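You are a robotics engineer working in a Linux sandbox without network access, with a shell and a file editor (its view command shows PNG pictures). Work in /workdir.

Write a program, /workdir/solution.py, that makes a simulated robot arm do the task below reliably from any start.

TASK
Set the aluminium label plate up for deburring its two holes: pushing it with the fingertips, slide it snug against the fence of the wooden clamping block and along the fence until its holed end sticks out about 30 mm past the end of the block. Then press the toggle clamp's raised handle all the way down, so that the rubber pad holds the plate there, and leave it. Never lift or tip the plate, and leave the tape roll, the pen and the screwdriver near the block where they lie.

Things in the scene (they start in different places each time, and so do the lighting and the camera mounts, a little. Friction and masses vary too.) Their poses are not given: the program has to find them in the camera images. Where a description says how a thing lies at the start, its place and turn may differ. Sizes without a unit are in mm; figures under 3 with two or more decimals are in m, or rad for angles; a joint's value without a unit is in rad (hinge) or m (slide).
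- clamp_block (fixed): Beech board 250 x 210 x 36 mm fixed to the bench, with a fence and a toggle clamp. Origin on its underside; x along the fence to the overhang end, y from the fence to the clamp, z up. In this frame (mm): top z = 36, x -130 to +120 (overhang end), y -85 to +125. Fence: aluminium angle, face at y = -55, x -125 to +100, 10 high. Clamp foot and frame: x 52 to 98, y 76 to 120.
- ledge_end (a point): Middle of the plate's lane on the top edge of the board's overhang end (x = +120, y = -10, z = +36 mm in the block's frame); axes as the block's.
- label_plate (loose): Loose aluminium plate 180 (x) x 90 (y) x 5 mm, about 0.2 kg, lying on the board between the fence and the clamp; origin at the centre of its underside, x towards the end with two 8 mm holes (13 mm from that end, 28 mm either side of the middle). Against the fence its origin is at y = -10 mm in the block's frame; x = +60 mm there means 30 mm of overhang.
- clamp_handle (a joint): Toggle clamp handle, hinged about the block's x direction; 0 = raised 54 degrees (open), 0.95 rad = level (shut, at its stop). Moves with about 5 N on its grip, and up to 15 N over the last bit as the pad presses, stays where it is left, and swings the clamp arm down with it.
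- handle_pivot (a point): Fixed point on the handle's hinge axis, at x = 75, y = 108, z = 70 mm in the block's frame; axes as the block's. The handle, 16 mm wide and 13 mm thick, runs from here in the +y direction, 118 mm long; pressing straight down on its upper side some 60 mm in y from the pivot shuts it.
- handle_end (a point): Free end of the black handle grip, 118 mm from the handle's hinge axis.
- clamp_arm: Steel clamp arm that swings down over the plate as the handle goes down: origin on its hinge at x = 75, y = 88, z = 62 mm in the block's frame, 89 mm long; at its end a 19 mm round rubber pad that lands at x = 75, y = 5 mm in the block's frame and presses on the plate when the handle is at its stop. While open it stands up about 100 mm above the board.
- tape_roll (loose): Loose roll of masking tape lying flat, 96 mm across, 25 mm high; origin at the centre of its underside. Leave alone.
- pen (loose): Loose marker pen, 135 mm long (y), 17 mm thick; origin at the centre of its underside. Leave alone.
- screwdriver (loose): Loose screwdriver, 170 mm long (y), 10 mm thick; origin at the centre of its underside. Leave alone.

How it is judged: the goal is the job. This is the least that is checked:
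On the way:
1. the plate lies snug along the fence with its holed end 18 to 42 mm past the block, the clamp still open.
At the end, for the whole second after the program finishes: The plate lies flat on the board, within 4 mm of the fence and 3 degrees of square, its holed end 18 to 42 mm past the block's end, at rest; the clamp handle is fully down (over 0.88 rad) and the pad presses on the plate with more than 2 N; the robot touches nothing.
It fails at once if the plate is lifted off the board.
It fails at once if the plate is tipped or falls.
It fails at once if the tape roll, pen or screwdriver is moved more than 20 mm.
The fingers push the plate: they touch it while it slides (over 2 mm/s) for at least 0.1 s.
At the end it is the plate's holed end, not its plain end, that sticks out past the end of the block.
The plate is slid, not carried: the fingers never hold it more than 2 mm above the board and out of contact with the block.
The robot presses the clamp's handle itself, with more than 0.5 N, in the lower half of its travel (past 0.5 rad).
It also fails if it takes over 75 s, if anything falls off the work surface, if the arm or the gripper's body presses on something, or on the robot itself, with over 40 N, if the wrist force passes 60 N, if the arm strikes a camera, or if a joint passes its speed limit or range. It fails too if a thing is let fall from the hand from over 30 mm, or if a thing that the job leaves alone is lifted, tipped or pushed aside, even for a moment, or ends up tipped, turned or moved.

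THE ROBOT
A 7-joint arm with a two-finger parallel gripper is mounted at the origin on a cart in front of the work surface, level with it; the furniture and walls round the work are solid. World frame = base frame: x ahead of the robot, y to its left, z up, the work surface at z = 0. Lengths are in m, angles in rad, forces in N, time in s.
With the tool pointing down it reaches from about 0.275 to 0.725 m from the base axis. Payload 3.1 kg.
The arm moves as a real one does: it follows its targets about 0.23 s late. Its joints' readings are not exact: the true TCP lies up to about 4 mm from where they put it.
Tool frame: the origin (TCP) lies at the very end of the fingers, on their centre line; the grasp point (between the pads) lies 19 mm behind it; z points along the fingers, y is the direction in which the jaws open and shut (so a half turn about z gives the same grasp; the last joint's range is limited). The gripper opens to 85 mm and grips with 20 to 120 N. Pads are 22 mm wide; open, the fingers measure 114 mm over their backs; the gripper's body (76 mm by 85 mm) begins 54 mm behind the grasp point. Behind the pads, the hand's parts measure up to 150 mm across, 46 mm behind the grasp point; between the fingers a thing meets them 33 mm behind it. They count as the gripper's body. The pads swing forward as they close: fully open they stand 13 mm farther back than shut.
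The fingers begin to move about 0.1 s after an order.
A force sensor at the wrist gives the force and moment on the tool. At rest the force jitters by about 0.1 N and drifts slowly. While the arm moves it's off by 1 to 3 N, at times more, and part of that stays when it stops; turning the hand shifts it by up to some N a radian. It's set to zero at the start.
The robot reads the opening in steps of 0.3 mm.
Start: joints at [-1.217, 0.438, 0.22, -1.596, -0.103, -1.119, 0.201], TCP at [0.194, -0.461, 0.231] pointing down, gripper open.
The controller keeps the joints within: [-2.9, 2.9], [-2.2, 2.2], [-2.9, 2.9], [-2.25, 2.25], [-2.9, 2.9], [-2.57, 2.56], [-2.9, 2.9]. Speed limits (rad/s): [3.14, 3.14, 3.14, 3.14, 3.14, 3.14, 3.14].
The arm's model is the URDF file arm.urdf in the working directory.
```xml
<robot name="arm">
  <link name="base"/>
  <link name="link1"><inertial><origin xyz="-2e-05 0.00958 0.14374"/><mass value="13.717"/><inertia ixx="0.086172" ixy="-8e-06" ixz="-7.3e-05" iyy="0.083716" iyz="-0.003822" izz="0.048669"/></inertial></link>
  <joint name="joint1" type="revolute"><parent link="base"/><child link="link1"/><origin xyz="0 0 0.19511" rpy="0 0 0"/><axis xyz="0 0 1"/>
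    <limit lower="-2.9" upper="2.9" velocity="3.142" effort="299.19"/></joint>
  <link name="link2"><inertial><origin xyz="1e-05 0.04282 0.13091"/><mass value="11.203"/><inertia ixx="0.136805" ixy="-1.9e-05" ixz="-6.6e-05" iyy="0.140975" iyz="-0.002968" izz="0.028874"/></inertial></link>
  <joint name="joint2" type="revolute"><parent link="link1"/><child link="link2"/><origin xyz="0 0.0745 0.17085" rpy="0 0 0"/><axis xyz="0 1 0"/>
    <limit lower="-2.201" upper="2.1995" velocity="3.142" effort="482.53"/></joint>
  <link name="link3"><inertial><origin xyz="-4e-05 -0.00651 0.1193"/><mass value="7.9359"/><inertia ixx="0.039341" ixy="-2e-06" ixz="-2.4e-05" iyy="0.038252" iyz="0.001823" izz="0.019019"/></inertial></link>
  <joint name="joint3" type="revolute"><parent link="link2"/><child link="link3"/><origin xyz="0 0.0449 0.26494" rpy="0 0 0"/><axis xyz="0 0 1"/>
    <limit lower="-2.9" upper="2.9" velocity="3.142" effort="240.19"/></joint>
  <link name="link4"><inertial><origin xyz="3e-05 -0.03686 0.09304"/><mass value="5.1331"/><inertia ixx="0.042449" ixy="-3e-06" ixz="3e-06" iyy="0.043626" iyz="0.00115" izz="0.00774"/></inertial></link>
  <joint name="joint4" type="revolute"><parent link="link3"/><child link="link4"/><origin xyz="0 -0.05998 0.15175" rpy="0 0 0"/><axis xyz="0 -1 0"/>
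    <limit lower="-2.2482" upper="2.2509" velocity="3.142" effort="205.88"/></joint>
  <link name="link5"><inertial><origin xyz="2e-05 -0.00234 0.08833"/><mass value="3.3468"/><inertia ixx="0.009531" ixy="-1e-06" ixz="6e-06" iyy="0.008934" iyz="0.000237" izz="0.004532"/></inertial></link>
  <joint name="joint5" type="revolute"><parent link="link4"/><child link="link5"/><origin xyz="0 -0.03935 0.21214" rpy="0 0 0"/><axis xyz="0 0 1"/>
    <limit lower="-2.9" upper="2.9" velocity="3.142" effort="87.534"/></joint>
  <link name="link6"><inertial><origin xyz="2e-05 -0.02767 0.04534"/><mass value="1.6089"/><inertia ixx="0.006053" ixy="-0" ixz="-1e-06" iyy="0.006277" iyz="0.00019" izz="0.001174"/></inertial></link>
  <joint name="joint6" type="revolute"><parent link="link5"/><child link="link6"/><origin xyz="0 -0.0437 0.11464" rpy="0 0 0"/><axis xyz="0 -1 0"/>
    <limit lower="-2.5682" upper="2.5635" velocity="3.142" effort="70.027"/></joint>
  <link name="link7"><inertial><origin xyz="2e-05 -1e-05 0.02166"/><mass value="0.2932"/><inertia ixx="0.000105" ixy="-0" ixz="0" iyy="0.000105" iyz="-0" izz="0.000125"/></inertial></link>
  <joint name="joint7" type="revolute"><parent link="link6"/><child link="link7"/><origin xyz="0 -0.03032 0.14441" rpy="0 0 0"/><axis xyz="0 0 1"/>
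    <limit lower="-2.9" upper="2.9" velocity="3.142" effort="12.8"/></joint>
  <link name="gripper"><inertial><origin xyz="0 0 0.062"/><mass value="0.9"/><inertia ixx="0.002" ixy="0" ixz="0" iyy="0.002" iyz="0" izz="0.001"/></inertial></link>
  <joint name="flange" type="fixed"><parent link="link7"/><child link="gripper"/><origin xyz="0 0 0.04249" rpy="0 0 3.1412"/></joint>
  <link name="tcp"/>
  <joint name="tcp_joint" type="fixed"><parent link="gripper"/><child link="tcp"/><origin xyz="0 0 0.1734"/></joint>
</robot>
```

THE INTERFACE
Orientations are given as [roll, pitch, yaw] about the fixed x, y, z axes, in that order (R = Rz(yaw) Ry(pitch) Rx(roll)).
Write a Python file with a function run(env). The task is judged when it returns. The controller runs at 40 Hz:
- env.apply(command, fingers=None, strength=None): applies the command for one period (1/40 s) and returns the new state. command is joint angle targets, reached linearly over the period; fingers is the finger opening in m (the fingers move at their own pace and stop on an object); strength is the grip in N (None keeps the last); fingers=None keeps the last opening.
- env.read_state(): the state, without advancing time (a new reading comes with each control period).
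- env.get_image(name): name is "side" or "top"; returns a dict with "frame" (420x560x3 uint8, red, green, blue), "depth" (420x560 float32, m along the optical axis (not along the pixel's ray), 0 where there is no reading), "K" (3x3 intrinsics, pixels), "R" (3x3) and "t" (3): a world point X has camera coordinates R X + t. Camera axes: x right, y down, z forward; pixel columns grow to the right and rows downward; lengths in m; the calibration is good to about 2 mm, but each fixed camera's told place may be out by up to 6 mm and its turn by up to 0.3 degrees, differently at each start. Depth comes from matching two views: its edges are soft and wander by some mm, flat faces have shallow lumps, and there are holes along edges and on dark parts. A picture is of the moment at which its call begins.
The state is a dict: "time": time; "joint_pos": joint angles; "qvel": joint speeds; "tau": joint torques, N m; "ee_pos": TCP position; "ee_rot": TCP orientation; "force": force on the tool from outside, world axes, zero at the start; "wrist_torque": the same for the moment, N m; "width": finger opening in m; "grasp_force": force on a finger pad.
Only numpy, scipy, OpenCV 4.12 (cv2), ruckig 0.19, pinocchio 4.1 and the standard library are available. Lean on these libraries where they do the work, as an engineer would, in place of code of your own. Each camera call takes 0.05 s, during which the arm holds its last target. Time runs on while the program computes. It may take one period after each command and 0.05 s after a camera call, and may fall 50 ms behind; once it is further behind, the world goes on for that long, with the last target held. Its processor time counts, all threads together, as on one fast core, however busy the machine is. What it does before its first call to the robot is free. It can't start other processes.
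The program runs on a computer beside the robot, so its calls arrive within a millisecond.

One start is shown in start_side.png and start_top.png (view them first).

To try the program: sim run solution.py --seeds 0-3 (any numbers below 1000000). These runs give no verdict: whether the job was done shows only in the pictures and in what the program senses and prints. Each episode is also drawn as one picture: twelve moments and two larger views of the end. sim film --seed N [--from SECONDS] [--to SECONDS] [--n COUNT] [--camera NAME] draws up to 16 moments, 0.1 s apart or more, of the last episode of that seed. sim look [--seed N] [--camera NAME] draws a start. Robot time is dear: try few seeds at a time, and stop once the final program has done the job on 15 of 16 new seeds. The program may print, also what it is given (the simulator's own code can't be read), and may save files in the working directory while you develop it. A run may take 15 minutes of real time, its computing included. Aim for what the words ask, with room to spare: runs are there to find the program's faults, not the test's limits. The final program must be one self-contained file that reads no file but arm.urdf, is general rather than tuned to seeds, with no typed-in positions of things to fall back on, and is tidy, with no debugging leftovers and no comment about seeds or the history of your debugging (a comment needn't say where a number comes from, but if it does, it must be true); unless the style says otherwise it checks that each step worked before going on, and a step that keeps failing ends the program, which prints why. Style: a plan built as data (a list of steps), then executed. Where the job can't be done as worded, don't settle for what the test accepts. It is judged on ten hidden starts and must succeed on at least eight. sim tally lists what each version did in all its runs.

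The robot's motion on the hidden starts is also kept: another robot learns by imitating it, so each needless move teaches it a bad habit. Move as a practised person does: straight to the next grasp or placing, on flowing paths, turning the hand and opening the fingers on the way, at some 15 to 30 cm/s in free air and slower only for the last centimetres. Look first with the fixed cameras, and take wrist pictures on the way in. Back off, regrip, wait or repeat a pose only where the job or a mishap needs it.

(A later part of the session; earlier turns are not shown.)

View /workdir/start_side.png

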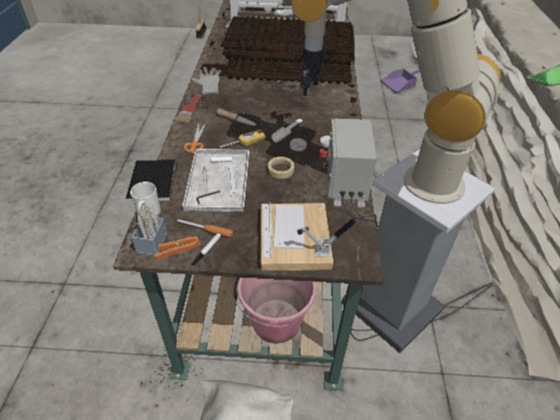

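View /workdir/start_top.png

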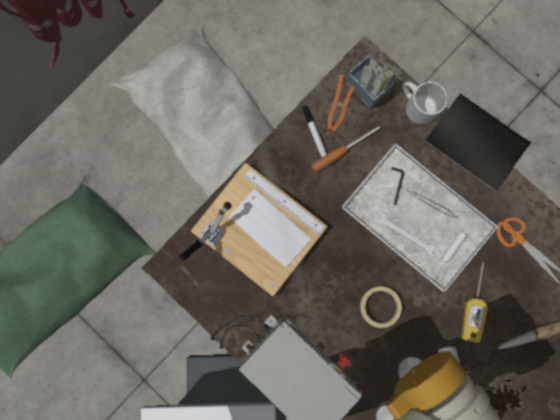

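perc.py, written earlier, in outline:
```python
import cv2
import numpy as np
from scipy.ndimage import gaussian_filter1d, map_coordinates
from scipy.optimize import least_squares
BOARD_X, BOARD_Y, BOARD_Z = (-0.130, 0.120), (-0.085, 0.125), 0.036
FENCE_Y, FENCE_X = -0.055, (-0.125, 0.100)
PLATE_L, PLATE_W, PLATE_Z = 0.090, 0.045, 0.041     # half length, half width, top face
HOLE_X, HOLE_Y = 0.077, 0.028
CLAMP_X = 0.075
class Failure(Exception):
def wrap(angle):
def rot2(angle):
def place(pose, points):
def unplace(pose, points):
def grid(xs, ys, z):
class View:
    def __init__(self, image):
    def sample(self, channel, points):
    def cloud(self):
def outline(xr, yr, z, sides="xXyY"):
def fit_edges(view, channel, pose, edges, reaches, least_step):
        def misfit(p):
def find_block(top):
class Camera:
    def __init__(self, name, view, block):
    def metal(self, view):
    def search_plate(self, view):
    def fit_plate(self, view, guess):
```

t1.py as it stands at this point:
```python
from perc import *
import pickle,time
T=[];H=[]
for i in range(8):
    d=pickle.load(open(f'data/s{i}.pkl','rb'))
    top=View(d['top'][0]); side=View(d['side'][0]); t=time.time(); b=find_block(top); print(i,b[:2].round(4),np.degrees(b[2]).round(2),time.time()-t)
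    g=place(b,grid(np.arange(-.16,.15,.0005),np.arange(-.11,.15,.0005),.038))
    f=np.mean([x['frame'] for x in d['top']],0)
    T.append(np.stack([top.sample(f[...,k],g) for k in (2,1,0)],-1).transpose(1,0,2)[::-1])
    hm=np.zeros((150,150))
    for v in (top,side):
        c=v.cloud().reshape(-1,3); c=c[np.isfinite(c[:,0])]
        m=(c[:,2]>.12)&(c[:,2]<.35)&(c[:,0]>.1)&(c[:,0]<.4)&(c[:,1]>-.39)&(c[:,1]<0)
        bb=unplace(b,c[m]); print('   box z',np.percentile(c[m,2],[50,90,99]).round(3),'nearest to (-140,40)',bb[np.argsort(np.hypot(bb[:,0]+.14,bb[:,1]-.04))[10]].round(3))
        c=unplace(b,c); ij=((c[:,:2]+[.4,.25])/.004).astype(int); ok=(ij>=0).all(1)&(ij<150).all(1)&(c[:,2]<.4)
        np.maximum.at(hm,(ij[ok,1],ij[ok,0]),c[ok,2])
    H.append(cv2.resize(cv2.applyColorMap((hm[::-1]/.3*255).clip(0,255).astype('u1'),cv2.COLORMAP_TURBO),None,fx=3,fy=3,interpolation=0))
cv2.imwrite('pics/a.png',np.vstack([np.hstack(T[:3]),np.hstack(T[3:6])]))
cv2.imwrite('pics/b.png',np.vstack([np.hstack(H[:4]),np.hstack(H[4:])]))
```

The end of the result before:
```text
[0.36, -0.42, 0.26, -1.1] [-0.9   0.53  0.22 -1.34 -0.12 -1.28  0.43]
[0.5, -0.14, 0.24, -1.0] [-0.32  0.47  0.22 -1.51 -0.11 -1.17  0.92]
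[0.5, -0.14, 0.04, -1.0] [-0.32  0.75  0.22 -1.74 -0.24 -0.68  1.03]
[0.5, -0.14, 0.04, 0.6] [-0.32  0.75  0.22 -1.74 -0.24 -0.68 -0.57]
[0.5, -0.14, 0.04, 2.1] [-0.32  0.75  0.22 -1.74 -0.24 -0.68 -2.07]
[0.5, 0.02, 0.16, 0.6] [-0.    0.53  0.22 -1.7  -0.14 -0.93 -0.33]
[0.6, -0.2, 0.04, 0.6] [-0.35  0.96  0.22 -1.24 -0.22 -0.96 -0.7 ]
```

```bash
cd /workdir; sim run e1.py --seeds 2 --film; cat > an.py <<'E'
from perc import *
import pickle,sys
np.set_printoptions(suppress=True,precision=1,linewidth=200)
log,pics,b,bs,p,wt,ws=pickle.load(open(sys.argv[1],'rb')); B=(b+bs)/2
for i,(tag,c,q,s) in enumerate(log):
    if i%(int(sys.argv[2]) if tag!='fly' else 12)==0:
        f=np.r_[s['force'][:2]@rot2(B[2]),s['force'][2]]
        print(f"{tag:6s}{s['time']:6.2f}",unplace(B,c[:3])*1e3,round(np.degrees(c[3]-B[2])),(unplace(B,s['ee_pos'])-unplace(B,c[:3]))*1e3,f,(s['wrist_torque']*1e3).round(0),round(s['width']*1e3,1))
T=[]
for tag,*ims in pics:
    col=[]
    for im,bb in zip(ims,(b,bs)):
        v=View(im); g=place(bb,grid(np.arange(-.2,.18,.001),np.arange(-.13,.22,.001),.04)); f=im['frame'].astype('f4')
        o=np.stack([v.sample(f[...,k],g) for k in (2,1,0)],-1).astype('u1').transpose(1,0,2)[::-1].copy(); cv2.putText(o,tag,(5,20),0,.7,(0,0,255),2); col.append(o)
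    T.append(np.vstack(col))
cv2.imwrite('pics/a.png',np.hstack(T))
E
python an.py data/e1.pkl 5; ls pics
```

View /workdir/pics/a.png

```text
seed 2: ran (18.88 s, 0.11 s of it while the program computed)
  peaks (forces smoothed over 0.04 s; joint_speed as a share of its limit): {'wrist_N': 30.81, 'joint_speed': 0.3}
seed 2 drawn, picture: /workdir/pics/film_9_2.png
1 run
fly     0.23 [-471.   -86.4  227.5] -101 [-0.1  0.1 -0. ] [-0.3  0.  -0.1] [ 1. 11. -3.] 85.3
fly     0.53 [-449.7  -94.3  231.8] -100 [-19.7   6.5  -5. ] [-0.9  0.3 -0.3] [-0. 76. -8.] 85.3
fly     0.83 [-381.5 -119.4  245.7] -99 [-49.9  17.4  -8. ] [-0.7 -0.4  0.6] [-2. 40. -1.] 85.3
fly     1.13 [-321.9 -141.4  257.8] -97 [-40.6  13.7  -5.8] [-0.3 -1.1  1.4] [ 23. -13.   5.] 85.3
fly     1.43 [-311.  -145.4  260. ] -97 [-6.8  2.3  0.1] [ 0.6 -0.6 -0.8] [ 21. -32.  -2.] 85.3
fly     1.73 [-295.9 -136.9  258.9] -96 [-14.1  -7.5   1.1] [-0.7 -0.2 -0.3] [-14.  19.   2.] 85.3
fly     2.03 [-239.8 -105.1  254.9] -95 [-43.5 -23.9   1.7] [-0.7  0.3 -0. ] [-42.  43.   2.] 85.3
fly     2.33 [-155.5  -57.2  249. ] -93 [-61.8 -35.9   4.5] [ 0.6  0.1 -1. ] [-17.  25.  10.] 85.3
fly     2.63 [-77.3 -12.9 243.4] -92 [-55.9 -33.2   4.5] [-0.9 -0.7  0.3] [23. -0.  4.] 85.3
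fly     2.93 [-35.4  10.9 240.4] -91 [-30.4 -14.9   4.2] [ 0.7  1.9 -0.6] [66. 10.  1.] 85.3
fly     3.23 [-29.3  14.4 239.9] -91 [-4.8 -1.9  1.3] [-0.1 -0.8 -0.3] [30.  4. 14.] 85.3
fly     3.53 [-29.3  14.4 223.1] -91 [ 0.1 -1.4 15.4] [ 0.7 -0.2  0.6] [13. 23. -2.] 85.3
fly     3.83 [-29.3  14.4 166.6] -91 [ 0.7 -1.1 42.1] [-0.4  0.7  1.5] [10. 20. -2.] 85.3
fly     4.13 [-29.3  14.4  96. ] -91 [ 1.2 -1.3 50.7] [-1.1 -0.1  0. ] [9. 8. 3.] 85.3
fly     4.43 [-29.3  14.4  51.9] -91 [ 0.9 -0.4 30.2] [-0.4  0.2 -0.5] [-0. 11. -3.] 85.3
fly     4.73 [-29.3  14.4  45. ] -91 [0.9 0.7 5. ] [ 0.5 -0.5  0.4] [ 6. 10. -4.] 85.3
fly     5.03 [-29.3  14.4  45. ] -91 [1.3 0.4 0.9] [-0.1  0.3 -0.2] [10. 25. -7.] 85.3
down    5.46 [-29.3  14.4  44.4] -91 [0.7 0.4 0.7] [-0.2  0.1  0.1] [ 0. 20.  0.] 85.3
down    5.58 [-29.3  14.4  43.7] -91 [0.4 0.3 1.1] [-0.1  0.6  0.4] [7. 7. 2.] 85.3
down    5.71 [-29.3  14.4  42.9] -91 [0.2 0.1 1.2] [ 0.2 -0.2  0.3] [ 5. 21.  2.] 85.3
down    5.83 [-29.3  14.4  42.2] -91 [0.2 0.1 1.2] [0.1 0.1 0.4] [ 0. 23. -5.] 85.3
down    5.96 [-29.3  14.4  41.4] -91 [0.2 0.1 1.3] [-0.1  0.4  0.1] [-3. 16. -5.] 85.3
down    6.08 [-29.3  14.4  40.7] -91 [0.2 0.1 1.3] [-0.2  0.2  0.2] [ 2. 12. -5.] 85.3
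down    6.21 [-29.3  14.4  39.9] -91 [0.2 0.1 1.3] [0.1 0.2 0.1] [ 0. 19. 10.] 85.3
down    6.33 [-29.3  14.4  39.2] -91 [0.1 0.1 1.3] [ 0.2  0.  -0. ] [ 0. 27.  3.] 85.3
down    6.46 [-29.3  14.4  38.4] -91 [-0.1 -0.   1.3] [0.1 0.1 0.2] [-4. 13.  2.] 85.3
down    6.58 [-29.3  14.4  37.7] -91 [-0.1 -0.1  1.3] [-0.  -0.2 -0. ] [-0. 30. -2.] 85.3
down    6.71 [-29.3  14.4  36.9] -91 [-0.  -0.   1.3] [ 0.3 -0.1 -0.2] [-5. 25. -2.] 85.3
down    6.83 [-29.3  14.4  36.2] -91 [-0.  -0.   1.3] [ 0.3 -0.1  0.1] [-1. 23.  7.] 85.3
down    6.96 [-29.3  14.4  35.4] -91 [-0.  -0.   1.3] [0.2 0.1 0.2] [-5.  6. -6.] 85.3
down    7.08 [-29.3  14.4  34.7] -91 [-0.   0.   1.3] [-0.   0.2  0.2] [-2. 21. -5.] 85.3
down    7.21 [-29.3  14.4  33.9] -91 [0.  0.  1.3] [0.1 0.2 0.3] [-9. 15. -1.] 85.3
down    7.33 [-29.3  14.4  33.2] -91 [0.  0.  1.3] [-0.1  0.4  0.1] [ 5. 16.  6.] 85.3
down    7.46 [-29.3  14.4  32.4] -91 [-0.1 -0.1  1.3] [0.1 0.1 0.1] [ 6. 17.  8.] 85.3
down    7.58 [-29.3  14.4  31.7] -91 [-0.2 -0.2  1.3] [0.  0.1 0.4] [-5.  6. -2.] 85.3
down    7.71 [-29.3  14.4  30.9] -91 [-0.3 -0.2  1.3] [-0.2  0.1 -0.1] [ 1. 15.  4.] 85.3
down    7.83 [-29.3  14.4  30.2] -91 [-0.2 -0.2  1.3] [-0.4 -0.1 -0.1] [-10.   9.  -4.] 85.3
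down    7.96 [-29.3  14.4  29.4] -91 [-0.2 -0.2  1.3] [-0.2  0.1  0.2] [ 6. 17.  1.] 85.3
down    8.08 [-29.3  14.4  28.7] -91 [-0.2 -0.2  1.3] [0.  0.3 0.4] [-4. 15. -1.] 85.3
down    8.21 [-29.3  14.4  27.9] -91 [-0.2 -0.2  1.3] [-0.1  0.1  0. ] [ 9. 20.  4.] 85.3
down    8.33 [-29.3  14.4  27.2] -91 [-0.2 -0.1  1.3] [0.  0.1 0.2] [-4. 20. -3.] 85.3
down    8.46 [-29.3  14.4  26.4] -91 [-0.2 -0.1  1.3] [ 0.3 -0.3  0. ] [ 7. 13.  2.] 85.3
down    8.58 [-29.3  14.4  25.7] -91 [-0.1 -0.1  1.3] [ 0.  -0.2 -0.2] [ 9. 12. -2.] 85.3
down    8.71 [-29.3  14.4  24.9] -91 [-0.1 -0.1  1.3] [ 0.1 -0.1 -0.2] [ 8. 22. -1.] 85.3
hold    8.83 [-29.3  14.4  24.8] -91 [-0.1 -0.2  1.3] [ 0.1  3.  12.2] [ 258.  790. -150.] 85.3
hold    8.96 [-29.3  14.4  24.8] -91 [-0.2 -0.2  1.2] [ 0.2  4.6 17.3] [ 375. 1164. -201.] 85.3
hold    9.08 [-29.3  14.4  24.8] -91 [-0.1 -0.3  1.2] [ 0.3  5.1 18.8] [ 422. 1281. -233.] 85.3
hold    9.21 [-29.3  14.4  24.8] -91 [-0.1 -0.3  1.2] [ 0.2  5.3 19.5] [ 438. 1322. -232.] 85.3
hold    9.33 [-29.3  14.4  24.8] -91 [-0.1 -0.3  1.2] [ 0.2  5.4 19.6] [ 445. 1351. -240.] 85.3
hold    9.46 [-29.3  14.4  24.8] -91 [-0.2 -0.3  1.1] [ 0.3  5.5 19.8] [ 449. 1356. -237.] 85.3
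hold    9.58 [-29.3  14.4  25. ] -91 [-0.1 -0.3  0.9] [ 0.3  5.4 19.7] [ 442. 1350. -233.] 85.3
hold    9.71 [-29.3  14.4  25.2] -91 [-0.1 -0.3  0.8] [ 0.2  5.4 19.6] [ 453. 1347. -242.] 85.3
hold    9.83 [-29.3  14.4  25.4] -91 [-0.2 -0.3  0.6] [ 0.2  5.3 19.7] [ 454. 1352. -252.] 85.3
hold    9.96 [-29.3  14.4  25.6] -91 [-0.1 -0.3  0.4] [ 0.2  5.4 19.6] [ 445. 1357. -242.] 85.3
hold   10.08 [-29.3  14.4  25.8] -91 [-0.1 -0.3  0.2] [ 0.2  5.4 19.8] [ 441. 1352. -238.] 85.3
hold   10.21 [-29.3  14.4  26. ] -91 [-0.2 -0.3 -0. ] [ 0.1  5.4 19.7] [ 448. 1363. -240.] 85.3
hold   10.33 [-29.3  14.4  26.2] -91 [-0.1 -0.3 -0.2] [ 0.2  5.4 19.7] [ 452. 1351. -247.] 85.3
drag   10.56 [-29.3  14.4  26.3] -91 [-0.1 -0.3 -0.4] [ 0.3  5.4 19.7] [ 451. 1345. -235.] 85.3
drag   10.68 [-29.6  14.9  26.5] -91 [ 0.2 -0.8 -0.6] [ 0.1  5.4 19.6] [ 454. 1347. -241.] 85.3
drag   10.81 [-30.8  16.5  26.7] -91 [ 1.3 -2.4 -0.8] [ 0.8  4.9 20.7] [ 403. 1226. -233.] 85.3
drag   10.93 [-32.9  19.7  27. ] -91 [ 3.4 -5.4 -1.1] [ 4.4  0.9 29.3] [-59. 464. -62.] 85.3
drag   11.06 [-36.   24.2  27.4] -91 [ 6.2 -9.5 -1.3] [ 5.4 -4.1 27. ] [-724. -331.  165.] 85.3
drag   11.18 [-39.8  29.7  27.7] -91 [  6.5 -11.3  -1.6] [ 4.1 -4.  23.8] [-810. -216.  123.] 85.3
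drag   11.31 [-43.8  35.5  27.9] -91 [  6.4 -12.5  -1.9] [ 3.  -3.5 21. ] [-752. -135.   75.] 85.3
drag   11.43 [-47.6  41.1  28.1] -91 [  5.7 -12.8  -2. ] [ 3.5 -2.9 18. ] [-656. -123.   60.] 85.3
drag   11.56 [-50.8  45.9  28.3] -91 [  4.2 -12.1  -2.2] [ 2.2 -3.  15.6] [-608.  -78.   64.] 85.3
drag   11.68 [-53.2  49.3  28.3] -91 [  2.8 -10.   -2.2] [ 1.5 -2.4 12.9] [-537.  -34.   48.] 85.3
drag   11.81 [-54.5  51.3  28.4] -91 [ 1.1 -7.4 -2.2] [ 1.7 -2.6 12.5] [-489.  -56.   44.] 85.3
drag   11.93 [-55.   52.   28.4] -91 [-0.6 -4.9 -2.3] [ 1.7 -2.2 11.4] [-453.  -64.   45.] 85.3
drag   12.06 [-55.   52.   28.4] -91 [-1.7 -3.1 -2.3] [ 1.6 -2.  10.1] [-436.  -53.   51.] 85.3
drag   12.18 [-55.   52.   28.4] -91 [-2.2 -2.4 -2.2] [ 1.7 -2.1 10.1] [-421.  -63.   44.] 85.3
drag   12.31 [-55.   52.   28.4] -91 [-2.4 -2.2 -2.2] [ 1.6 -2.2 10.1] [-424.  -59.   48.] 85.3
turn1  12.53 [-55.   52.   28.4] -91 [-2.4 -2.1 -2.2] [ 1.5 -2.2 10.2] [-441.  -60.   50.] 85.3
turn1  12.66 [-55.   52.   28.4] -90 [-2.4 -2.1 -2.2] [ 1.6 -2.2 10.2] [-430.  -58.   50.] 85.3
turn1  12.78 [-55.   52.   28.4] -89 [-2.4 -2.1 -2.2] [ 2.1 -1.6 10.7] [-334.  -26.   15.] 85.3
turn1  12.91 [-55.   52.   28.5] -85 [-2.6 -1.8 -2.3] [ 0.9  0.9 12.7] [ -36.  279. -153.] 85.3
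turn1  13.03 [-55.   52.   28.5] -80 [-2.8 -1.8 -2.4] [ 0.   0.6 13. ] [ -82.  273. -162.] 85.3
turn1  13.16 [-55.   52.   28.6] -74 [-2.8 -1.8 -2.4] [ 0.7 -0.1 12.4] [ -73.  228. -153.] 85.3
turn1  13.28 [-55.   52.   28.6] -67 [-2.8 -1.8 -2.4] [ 1.   1.3 11.5] [ -40.  174. -155.] 85.3
turn1  13.41 [-55.   52.   28.6] -60 [-2.8 -1.8 -2.5] [-0.1  0.7 10.5] [   9.  102. -138.] 85.3
turn1  13.53 [-55.   52.   28.6] -54 [-2.8 -1.8 -2.5] [ 0.6  1.2 10.6] [  87.   40. -137.] 85.3
turn1  13.66 [-55.   52.   28.6] -50 [-2.7 -1.7 -2.5] [ 0.3  0.4 10.7] [ 183.   17. -119.] 85.3
turn1  13.78 [-55.   52.   28.6] -47 [-2.7 -1.7 -2.5] [-0.   0.5 10.4] [ 258.  -26. -111.] 85.3
turn1  13.91 [-55.   52.   28.6] -46 [-2.7 -1.8 -2.5] [ 0.4  1.  10.5] [ 321.  -28. -111.] 85.3
turn1  14.03 [-55.   52.   28.6] -46 [-2.7 -1.8 -2.5] [ 0.2  0.6 10. ] [ 343.  -47. -106.] 85.3
turn1  14.16 [-55.   52.   28.6] -46 [-2.7 -1.8 -2.5] [ 0.8  0.6 10.6] [ 363.  -49. -105.] 85.3
turn1  14.28 [-55.   52.   28.6] -46 [-2.6 -1.8 -2.5] [1.  0.2 8.9] [ 281. -211. -110.] 85.3
turn1  14.41 [-55.   52.   28.6] -46 [-2.6 -1.8 -2.4] [0.9 0.3 9.5] [ 289. -143. -113.] 85.3
turn2  14.63 [-55.   52.   28.6] -46 [-2.6 -1.8 -2.4] [0.8 0.6 9.7] [ 322. -130. -104.] 85.3
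turn2  14.76 [-55.   52.   28.6] -44 [-2.6 -1.8 -2.4] [0.7 0.8 9.9] [ 353.  -99. -115.] 85.3
turn2  14.88 [-55.   52.   28.6] -41 [-2.6 -1.8 -2.4] [ 1.1  0.5 10. ] [ 341. -203. -132.] 85.3
turn2  15.01 [-55.   52.   28.6] -36 [-2.6 -1.8 -2.4] [0.7 0.1 8.7] [ 291. -259. -126.] 85.3
turn2  15.13 [-55.   52.   28.5] -30 [-2.3 -1.9 -2.4] [ 2.  -0.1 10. ] [ 337. -331. -140.] 85.3
turn2  15.26 [-55.   52.   28.5] -23 [-2.3 -1.9 -2.3] [1.7 1.3 8.3] [ 455. -396. -147.] 85.3
turn2  15.38 [-55.   52.   28.5] -16 [-2.3 -1.8 -2.3] [2.2 1.5 9.9] [ 579. -322. -134.] 85.3
turn2  15.51 [-55.   52.   28.5] -10 [-2.2 -1.8 -2.3] [ 2.3  2.3 10.2] [ 691. -269. -137.] 85.3
turn2  15.63 [-55.   52.   28.5] -6 [-2.2 -1.7 -2.3] [ 2.8  2.2 10.8] [ 847. -177. -162.] 85.3
turn2  15.76 [-55.   52.   28.5] -2 [-2.1 -1.6 -2.3] [ 4.1  4.2 12.5] [1161.  -81. -182.] 85.3
turn2  15.88 [-55.   52.   28.6] -1 [-2.1 -1.5 -2.4] [ 4.2  5.1 13.4] [1514.   45. -205.] 85.3
turn2  16.01 [-55.   52.   28.6] -1 [-2.  -1.3 -2.5] [ 4.1  5.9 14. ] [1752.  144. -234.] 85.3
turn2  16.13 [-55.   52.   28.7] -1 [-2.  -1.3 -2.6] [ 4.4  7.1 14.2] [1888.  193. -251.] 85.3
turn2  16.26 [-55.   52.   28.8] -1 [-2.  -1.2 -2.6] [ 4.7  6.9 14.3] [1921.  217. -263.] 85.3
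turn2  16.38 [-55.   52.   28.9] -1 [-1.9 -1.3 -2.7] [ 4.8  6.6 14.3] [1893.  156. -270.] 85.3
up     16.61 [-55.   52.   29.7] -1 [-1.9 -1.2 -3.5] [ 4.   5.5 13.5] [1561.  144. -213.] 85.3
up     16.73 [-55.  52.  35.] -1 [-2.3 -1.2 -8.6] [0.7 3.1 1.1] [295.  69. -17.] 85.3
up     16.86 [-55.   52.   42.9] -1 [ -2.5  -1.6 -13.8] [0.2 1.  0. ] [-29. -22.   0.] 85.3
up     16.98 [-55.   52.   48.1] -1 [ -3.1   0.7 -12.2] [-0.   1.6 -1. ] [ 4. 23. -0.] 85.3
up     17.11 [-55.   52.   48.9] -1 [-1.4  0.3 -5.7] [0.7 2.3 0.2] [-10.  -2.   1.] 85.3
up     17.23 [-55.   52.   48.9] -1 [-0.3 -0.2 -1.8] [0.6 2.  0. ] [-6. 10.  0.] 85.3
up     17.36 [-55.   52.   48.9] -1 [-0.5  0.1 -0.9] [ 0.2  2.1 -0. ] [-5.  4.  6.] 85.3
up     17.48 [-55.   52.   48.9] -1 [-0.4  0.1 -0.5] [ 0.2  1.8 -0.4] [-9.  9.  8.] 85.3
a.png
b.png
film_9_2.png
look_1.png
look_2.png
look_3.png
o_side.png
o_top.png
z.png
```

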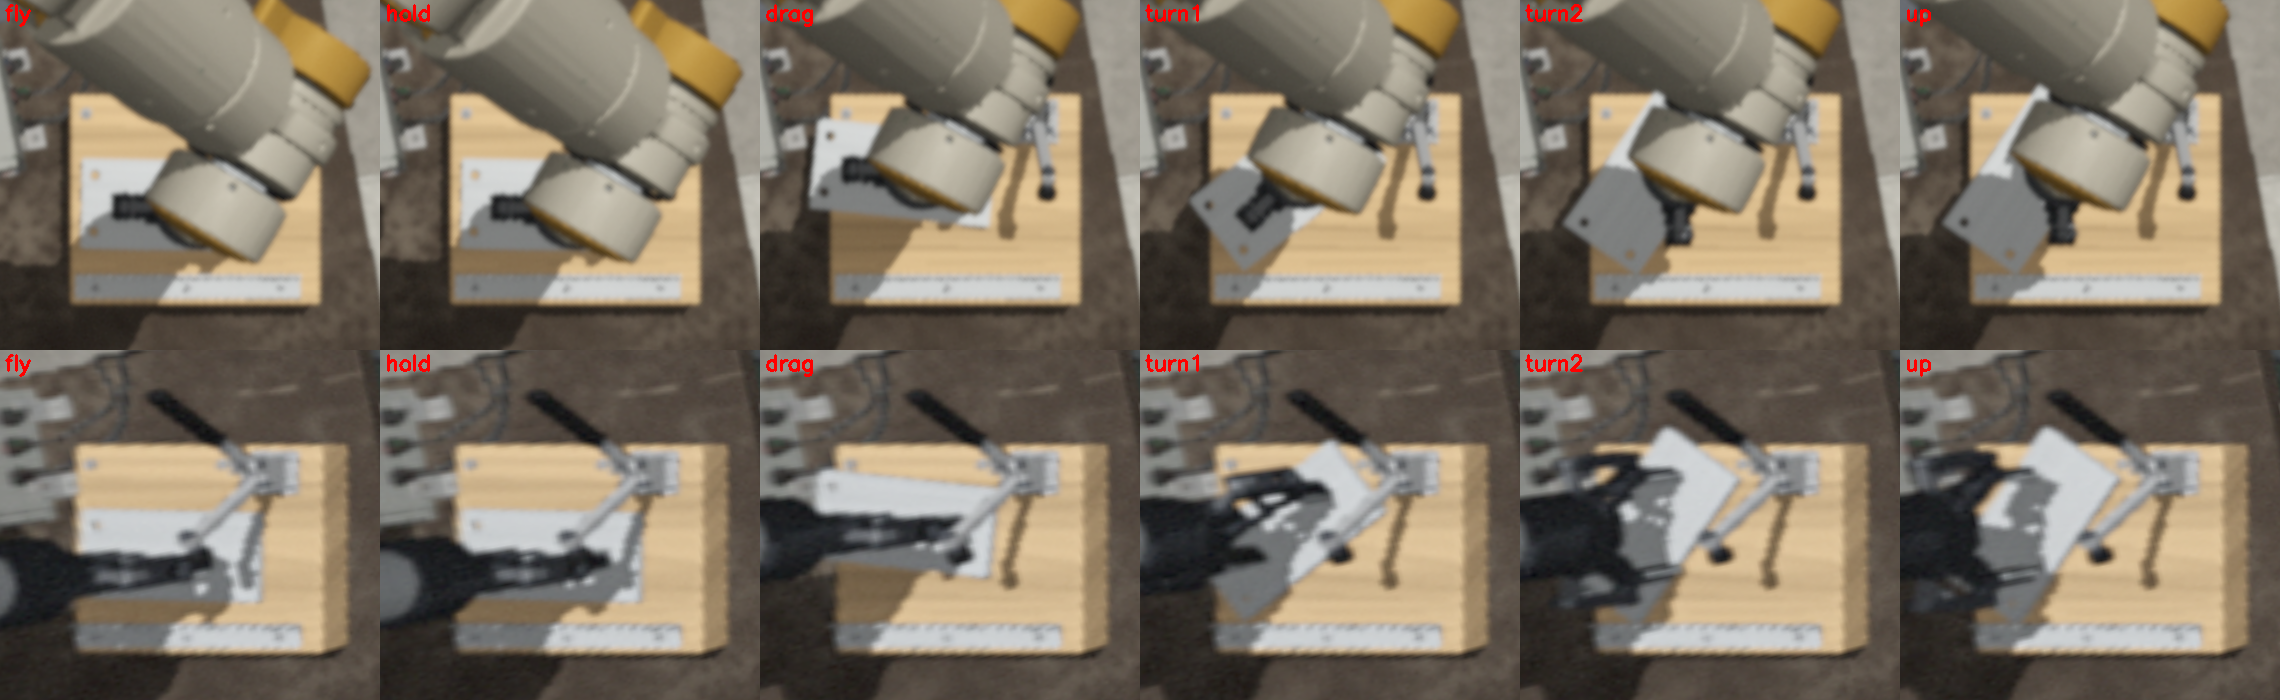

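```bash
cd /workdir; cat > an2.py <<'E'
import pickle,sys,numpy as np, pinocchio as pin
np.set_printoptions(suppress=True,precision=1,linewidth=220)
log=pickle.load(open(sys.argv[1],'rb'))[0]
m=pin.buildModelFromUrdf('arm.urdf'); d=m.createData()
for i,(tag,c,q,s) in enumerate(log):
    if i%8==0 and i>9 and not 6<s['time']<8.3:
        print(f"{tag:6s}{s['time']:6.2f}",(s['joint_pos']-log[i-8][2])*1e3,s['tau']-pin.computeGeneralizedGravity(m,d,s['joint_pos']),s['force'][2].round(1),np.array([(s['ee_rot'][0]%(2*np.pi)-np.pi),s['ee_rot'][1]])*1e3)
Q=np.array([l[2] for l in log[:200]]);M=np.array([l[3]['joint_pos'] for l in log[:200]])
for j in (0,1,3,5,6):
    best=[]
    for dl in range(0,10):
        for a in np.arange(.1,1,.02):
            y=Q[0,j];Y=[]
            for i in range(200):
                y+=a*(Q[max(i-dl,0),j]-y);Y.append(y)
            best.append((np.std(Y-M[:,j])*1e3,dl,a))
    print(j,min(best))
E
python an2.py data/e1.pkl
```

View /workdir/pics/film_9_2.png

```text
fly     0.63 [ 0.7  4.5 -0.5  0.9  1.6  0.4  3.2] [ 30.  -26.3   2.1  16.4  -3.5  -4.    0.7] -0.3 [1.6 3.5]
fly     0.83 [-2.  -4.4 -0.4 -1.   0.6  2.2 -0.5] [26.9 41.   2.8 13.5 -3.5 -3.8  0.7] 0.6 [ 0.9 -5.5]
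fly     1.03 [-9.3 -7.7 -0.  -7.   1.   6.5 -7.3] [19.2 32.2  2.7 13.2 -3.7 -3.5  0.7] 0.6 [ 1.7 -6.9]
fly     1.23 [-11.9 -10.4   0.4 -13.9   1.8  11.  -10.4] [10.1 25.2  2.7  7.8 -3.7 -3.2  0.7] 0.4 [ 2.8 -6.8]
fly     1.43 [ -8.5  -9.1   0.4 -13.6   1.5   9.7  -7.7] [ 7.5 22.7  1.9  4.9 -3.8 -3.1  0.6] -0.8 [ 2.2 -4.7]
fly     1.63 [-2.8 -3.   0.1 -5.5  0.5  3.5 -1.2] [18.1 21.9  1.2  7.  -3.5 -3.1  0.5] -0.2 [ 0.4 -0.9]
fly     1.83 [ 0.2  2.7 -0.2  2.7 -0.7 -2.4  2.6] [ 25.9 -38.5   1.4 -18.4  -1.7   3.9   0.6] 0.1 [-1.3  2. ]
fly     2.03 [ 0.2  3.8 -0.2  1.5 -4.1 -2.1  1.9] [ 29.2 -32.1   1.7 -12.5   4.5   3.5   0.7] -0.0 [-4.9  2.5]
fly     2.23 [-3.3  4.1 -0.2  6.6 -4.4 -4.6 -2. ] [ 29.3 -27.5   1.7 -10.5   3.8   3.4   0.7] -0.6 [-4.1 -0. ]
fly     2.43 [-8.7  4.7 -0.1  9.  -4.5 -6.2 -7.5] [ 25.  -21.7   1.7  -7.6   3.6   3.1   0.8] 0.5 [-3.9 -0.6]
fly     2.63 [-13.    2.9   0.1   7.   -4.1  -5.8 -12.4] [ 18.4 -19.2   1.8  -6.6   3.2   3.1   0.7] 0.3 [-3.5 -1.1]
fly     2.83 [-13.7  -6.7   0.2  -0.3  -1.7  -3.9 -14.3] [11.7 37.2  1.7  6.4  0.9  3.1  0.7] -1.0 [-0.3 -3.9]
fly     3.03 [-10.6  -9.5   0.3  -7.9   1.3  -1.5 -12.3] [ 7.9 29.1  1.7 10.4 -2.3  2.5  0.6] 0.7 [-0.4 -0.4]
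fly     3.23 [-7.  -5.   0.2 -4.6  1.5  0.7 -7.4] [10.5 23.2  0.8  8.3 -3.6  1.4  0.6] -0.3 [ 1.1 -0.2]
fly     3.43 [-2.9 -1.1  0.  -2.2  0.3  0.8 -1.7] [15.3 28.6  0.6  5.8 -3.7  3.4  0.5] 0.2 [-0.2  0.3]
fly     3.63 [-1.2  0.3 -0.1  3.2 -0.7  4.   0.3] [ 15.7  37.9   0.6 -16.9  -3.5   3.9   0.6] 1.1 [ 5.1 -4.6]
fly     3.83 [-0.4  0.5  0.   2.4 -0.4  0.4  0.5] [ 15.2  38.4   0.6 -12.4  -3.9   4.2   0.5] 1.5 [ 1.6 -1.6]
fly     4.03 [ 0.1 -2.   0.1  7.5  0.3 -7.2 -0.1] [ 13.4  38.7   0.6 -10.8  -4.    3.9   0.8] -0.4 [ 1.3 -1.8]
fly     4.23 [  0.5  -5.    0.2   9.6   2.  -13.8  -1.5] [11.1 31.5  0.7 -8.3 -4.   3.6  0.7] 0.0 [ 0. -1.]
fly     4.43 [  1.1  -6.8   0.4   8.4   4.2 -15.9  -3.4] [ 8.4 21.6  0.7 -7.2 -3.8  3.1  0.7] -0.5 [-1.   0.4]
fly     4.63 [  1.7  -5.9   0.5   5.6   4.8 -12.9  -4. ] [ 3.8 14.3  0.  -7.3 -3.5  2.9  0.6] 0.4 [-1.3  1.4]
fly     4.83 [ 1.9 -3.9  0.4  2.5  2.5 -5.9 -2.1] [-2.6 23.  -1.2 -8.3 -3.6  3.   0.6] -0.1 [ 0.3 -0. ]
fly     5.03 [ 2.  -1.5  0.4  0.9  0.5 -1.2 -0.4] [-9.3 26.6 -2.2 -8.8 -3.6  3.3  0.5] -0.2 [ 1.  -0.7]
fly     5.23 [ 2.  -0.5  0.4  0.3  0.1 -0.2 -0.1] [-15.9  26.8  -3.6  -8.9  -3.6   3.2   0.6] 0.0 [ 0.6 -0.2]
down    5.53 [0.5 0.1 0.4 0.  0.  0.3 0.1] [-15.7  27.9  -5.2  -9.   -3.9   3.2   0.6] 0.2 [0.4 0.1]
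down    5.73 [ 0.  -0.1  0.4  0.  -0.1 -0.1 -0. ] [-16.1  27.4  -6.3  -8.9  -3.7   3.3   0.6] 0.3 [0.2 0.1]
down    5.93 [-0.  -0.1  0.4  0.1  0.1 -0.2 -0.1] [-16.2  27.1  -7.5  -9.   -3.7   3.3   0.6] 0.0 [0.2 0.2]
down    8.33 [-0.3 -0.2 -0.1  0.1  0.1 -0.2 -0.1] [-11.7  27.2  -4.   -9.   -3.6   3.3   0.5] 0.2 [-0.1 -0.1]
down    8.53 [-0.2 -0.2 -0.1  0.1  0.1 -0.2 -0.1] [-11.1  27.3  -3.7  -9.   -3.6   3.3   0.6] 0.2 [-0.1 -0.1]
down    8.73 [-0.2 -0.3 -0.1  0.2  0.1 -0.5  0.1] [-10.5  27.4  -3.4  -9.   -3.6   3.3   0.6] 5.4 [-0.2 -0.1]
hold    8.93 [ 0.1 -2.1 -0.1  0.8  0.6 -3.   1. ] [-10.6  33.6  -3.2 -10.   -3.8   4.6   0.4] 16.3 [-0.6 -0.4]
hold    9.13 [ 0.2 -2.  -0.1  0.8  0.3 -2.9  1.6] [-10.5  34.9  -3.3 -10.2  -3.7   4.9   0.2] 19.1 [-0.7 -0.5]
hold    9.33 [ 0.2 -2.  -0.1  0.7  0.3 -2.9  1.7] [-10.6  35.2  -3.2 -10.1  -3.8   4.9   0.4] 19.6 [-0.7 -0.5]
hold    9.53 [ 0.2 -2.  -0.2  0.7  0.3 -2.9  1.7] [-10.6  34.7  -3.1 -10.1  -3.7   4.9   0.4] 19.8 [-0.7 -0.6]
hold    9.73 [ 0.2 -1.7 -0.1  0.7  0.  -2.5  1.9] [-10.5  31.7  -3.2  -9.8  -3.4   4.6   0.3] 19.6 [-0.7 -0.6]
hold    9.93 [ 0.1 -1.1 -0.1  0.5 -0.4 -1.9  2.2] [-10.5  27.8  -3.3  -9.5  -3.1   3.8   0.1] 19.7 [-0.7 -0.5]
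hold   10.13 [ 0.1 -0.5 -0.1  0.4 -0.7 -1.2  2.5] [-10.4  24.1  -3.3  -9.2  -2.6   3.3   0. ] 19.7 [-0.7 -0.5]
hold   10.33 [ 0.1  0.  -0.1  0.3 -1.1 -0.6  2.8] [-10.4  20.1  -3.3  -8.7  -2.1   2.6  -0. ] 19.7 [-0.7 -0.6]
drag   10.63 [ 0.1  0.6 -0.1  0.2 -1.5  0.1  3.1] [-10.2  15.5  -3.2  -8.3  -1.6   1.8  -0.3] 19.6 [-0.7 -0.6]
drag   10.83 [ 0.   1.3 -0.1  0.5 -1.9  0.6  2.9] [ -9.3   1.6  -3.3 -12.4  -1.6   2.9  -0.1] 21.1 [-0.6 -0.7]
drag   11.03 [-0.7  3.6 -0.3  4.7 -3.2  3.1 -1. ] [ -5.  -14.5  -3.2 -20.5  -1.3   2.    0.9] 27.0 [ 2.8 -3.6]
drag   11.23 [-2.5  5.1 -0.4  5.9 -3.   1.5 -1. ] [  3.5 -16.5  -3.3 -18.   -1.5   2.5   0.7] 22.7 [ 1.3 -2.3]
drag   11.43 [-5.2  6.5 -0.4  7.4 -2.1 -0.6 -1.4] [ 15.3 -17.9  -3.3 -15.5  -2.1   2.8   0.6] 18.0 [ 0.  -0.7]
drag   11.63 [-6.8  7.5 -0.4  8.3 -1.4 -2.2 -2.1] [ 16.4 -18.7  -3.2 -12.9  -2.3   2.9   0.6] 13.6 [-1.1  0.5]
drag   11.83 [-6.8  7.6 -0.4  7.9 -0.9 -2.6 -2.3] [ 16.1 -18.8  -3.3 -11.   -2.5   2.9   0.6] 11.9 [-1.7  1.4]
drag   12.03 [-6.7  7.1 -0.4  6.  -0.8 -1.8 -1.9] [ 16.  -19.5  -3.3 -10.4  -2.7   2.9   0.6] 10.3 [-2.   1.8]
drag   12.23 [-6.5  6.2 -0.4  3.4 -1.3 -0.  -0.9] [ 16.3 -20.8  -3.3 -11.3  -2.7   2.9   0.7] 10.2 [-1.9  1.8]
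turn1  12.53 [-6.5  5.8 -0.4  2.4 -1.5  0.7 -0.4] [ 16.4 -21.2  -3.4 -11.7  -2.7   2.9   0.7] 10.2 [-1.8  1.7]
turn1  12.73 [-6.5  5.8 -0.4  2.4 -1.5  0.8 -0.4] [ 16.4 -21.1  -3.3 -11.8  -2.7   3.   -0.1] 10.2 [-1.8  1.7]
turn1  12.93 [-6.5  5.6 -0.4  1.9 -1.1  0.3 -2.9] [ 16.4 -20.5  -3.3 -10.8  -2.7   3.   -0.9] 13.4 [-2.3  2.3]
turn1  13.13 [-6.5  5.7 -0.4  1.7 -1.2  0.4  1.4] [ 16.5 -20.9  -3.3 -10.6  -2.5   2.8  -1. ] 12.7 [-2.3  2.6]
turn1  13.33 [-6.5  5.8 -0.4  1.6 -1.3  0.7 12.7] [ 16.4 -21.3  -3.3 -10.6  -2.3   2.6  -1. ] 10.7 [-1.8  2.8]
turn1  13.53 [-6.5  5.9 -0.4  1.6 -1.4  0.9 24.3] [ 16.4 -21.6  -3.2 -10.5  -2.2   2.5  -0.9] 10.6 [-1.1  3.1]
turn1  13.73 [-6.5  5.9 -0.3  1.6 -1.4  1.  30.5] [ 16.5 -21.8  -3.3 -10.5  -2.2   2.4  -0.8] 10.0 [-0.5  3.1]
turn1  13.93 [-6.5  5.9 -0.3  1.6 -1.4  1.1 28.1] [ 16.5 -21.8  -3.3 -10.4  -2.1   2.5  -0.7] 10.2 [-0.1  3.1]
turn1  14.13 [-6.5  5.9 -0.3  1.6 -1.4  1.1 16.6] [ 16.4 -21.8  -3.2 -10.5  -2.2   2.4  -0.7] 10.3 [0.  3.1]
turn1  14.33 [-6.5  6.  -0.3  1.7 -1.4  1.2  6.3] [ 16.5 -21.8  -3.3 -10.4  -2.2   2.4  -0.7] 9.5 [0.1 2.9]
turn2  14.63 [-6.5  5.9 -0.3  1.6 -1.3  1.1  3.9] [ 16.4 -21.5  -3.3 -10.5  -2.2   2.5  -0.7] 9.7 [0.1 3. ]
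turn2  14.83 [-6.5  5.9 -0.3  1.7 -1.3  1.2 -1.2] [ 16.5 -21.2  -3.2 -10.5  -2.3   2.6  -0.8] 8.5 [0.1 2.8]
turn2  15.03 [-6.5  5.9 -0.2  1.8 -1.3  1.3 -2.3] [ 16.4 -20.9  -3.2 -10.4  -2.4   2.6  -0.9] 9.1 [0.4 2.6]
turn2  15.23 [-6.5  5.8 -0.1  2.  -1.2  1.5  6.4] [ 16.4 -20.5  -3.2 -10.6  -2.4   2.6  -1. ] 8.7 [0.8 2.2]
turn2  15.43 [-6.4  5.7 -0.   1.9 -1.1  1.3 18.9] [ 16.4 -20.   -3.4 -10.7  -2.5   2.7  -1. ] 10.0 [1.2 2.1]
turn2  15.63 [-6.3  5.6  0.   1.9 -0.9  1.1 28.5] [ 16.5 -19.8  -3.3 -10.6  -2.5   2.8  -0.9] 10.8 [1.7 1.9]
turn2  15.83 [-6.1  5.5  0.3  1.8 -0.6  1.  31.1] [ 16.4 -20.   -3.3 -10.8  -2.5   2.6  -0.9] 12.9 [2.3 1.6]
turn2  16.03 [-6.   5.6  0.5  1.7 -0.5  1.  24.5] [ 16.4 -21.   -3.2 -10.5  -2.4   2.6  -0.9] 14.2 [2.6 1.4]
turn2  16.23 [-5.9  5.8  0.5  1.6 -0.6  1.2 11. ] [ 16.5 -22.5  -3.3 -10.4  -2.2   2.3  -0.9] 14.8 [2.8 1.4]
up     16.53 [-5.6  6.1  0.4  1.6 -1.   1.5  5. ] [ 14.1 -25.   -3.3 -10.1  -1.7   1.9  -0.9] 13.7 [2.6 1.4]
up     16.73 [-5.7  5.9  0.1  0.9 -1.6  1.7  2.5] [ 14.5 -29.5  -3.3  -8.3   0.1  -0.3  -0.7] 1.1 [2.5 2. ]
up     16.93 [-4.   3.5 -0.1 -2.7 -2.   1.6  0.5] [ 16.2 -32.4  -2.8   7.1   3.5  -3.3  -0.7] 0.3 [2.6 3.4]
up     17.13 [-0.9  3.7 -0.2 -3.6 -4.5  6.3  3.5] [ 15.4 -18.5  -2.1   7.6   3.5  -3.2  -0.6] -0.1 [-0.2  0.8]
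up     17.33 [-0.1  1.6 -0.2 -1.6 -1.8  2.7  1.4] [ 16.1 -25.2  -1.4   9.    3.5  -3.1  -0.6] -0.0 [-0.   0.5]
0 (np.float64(1.582895127097324), 5, np.float64(0.2))
1 (np.float64(3.6879951304986447), 5, np.float64(0.2))
3 (np.float64(3.2665464896726646), 5, np.float64(0.2))
5 (np.float64(3.1696280663003344), 5, np.float64(0.2))
6 (np.float64(1.3040269953137171), 4, np.float64(0.18000000000000002))
```

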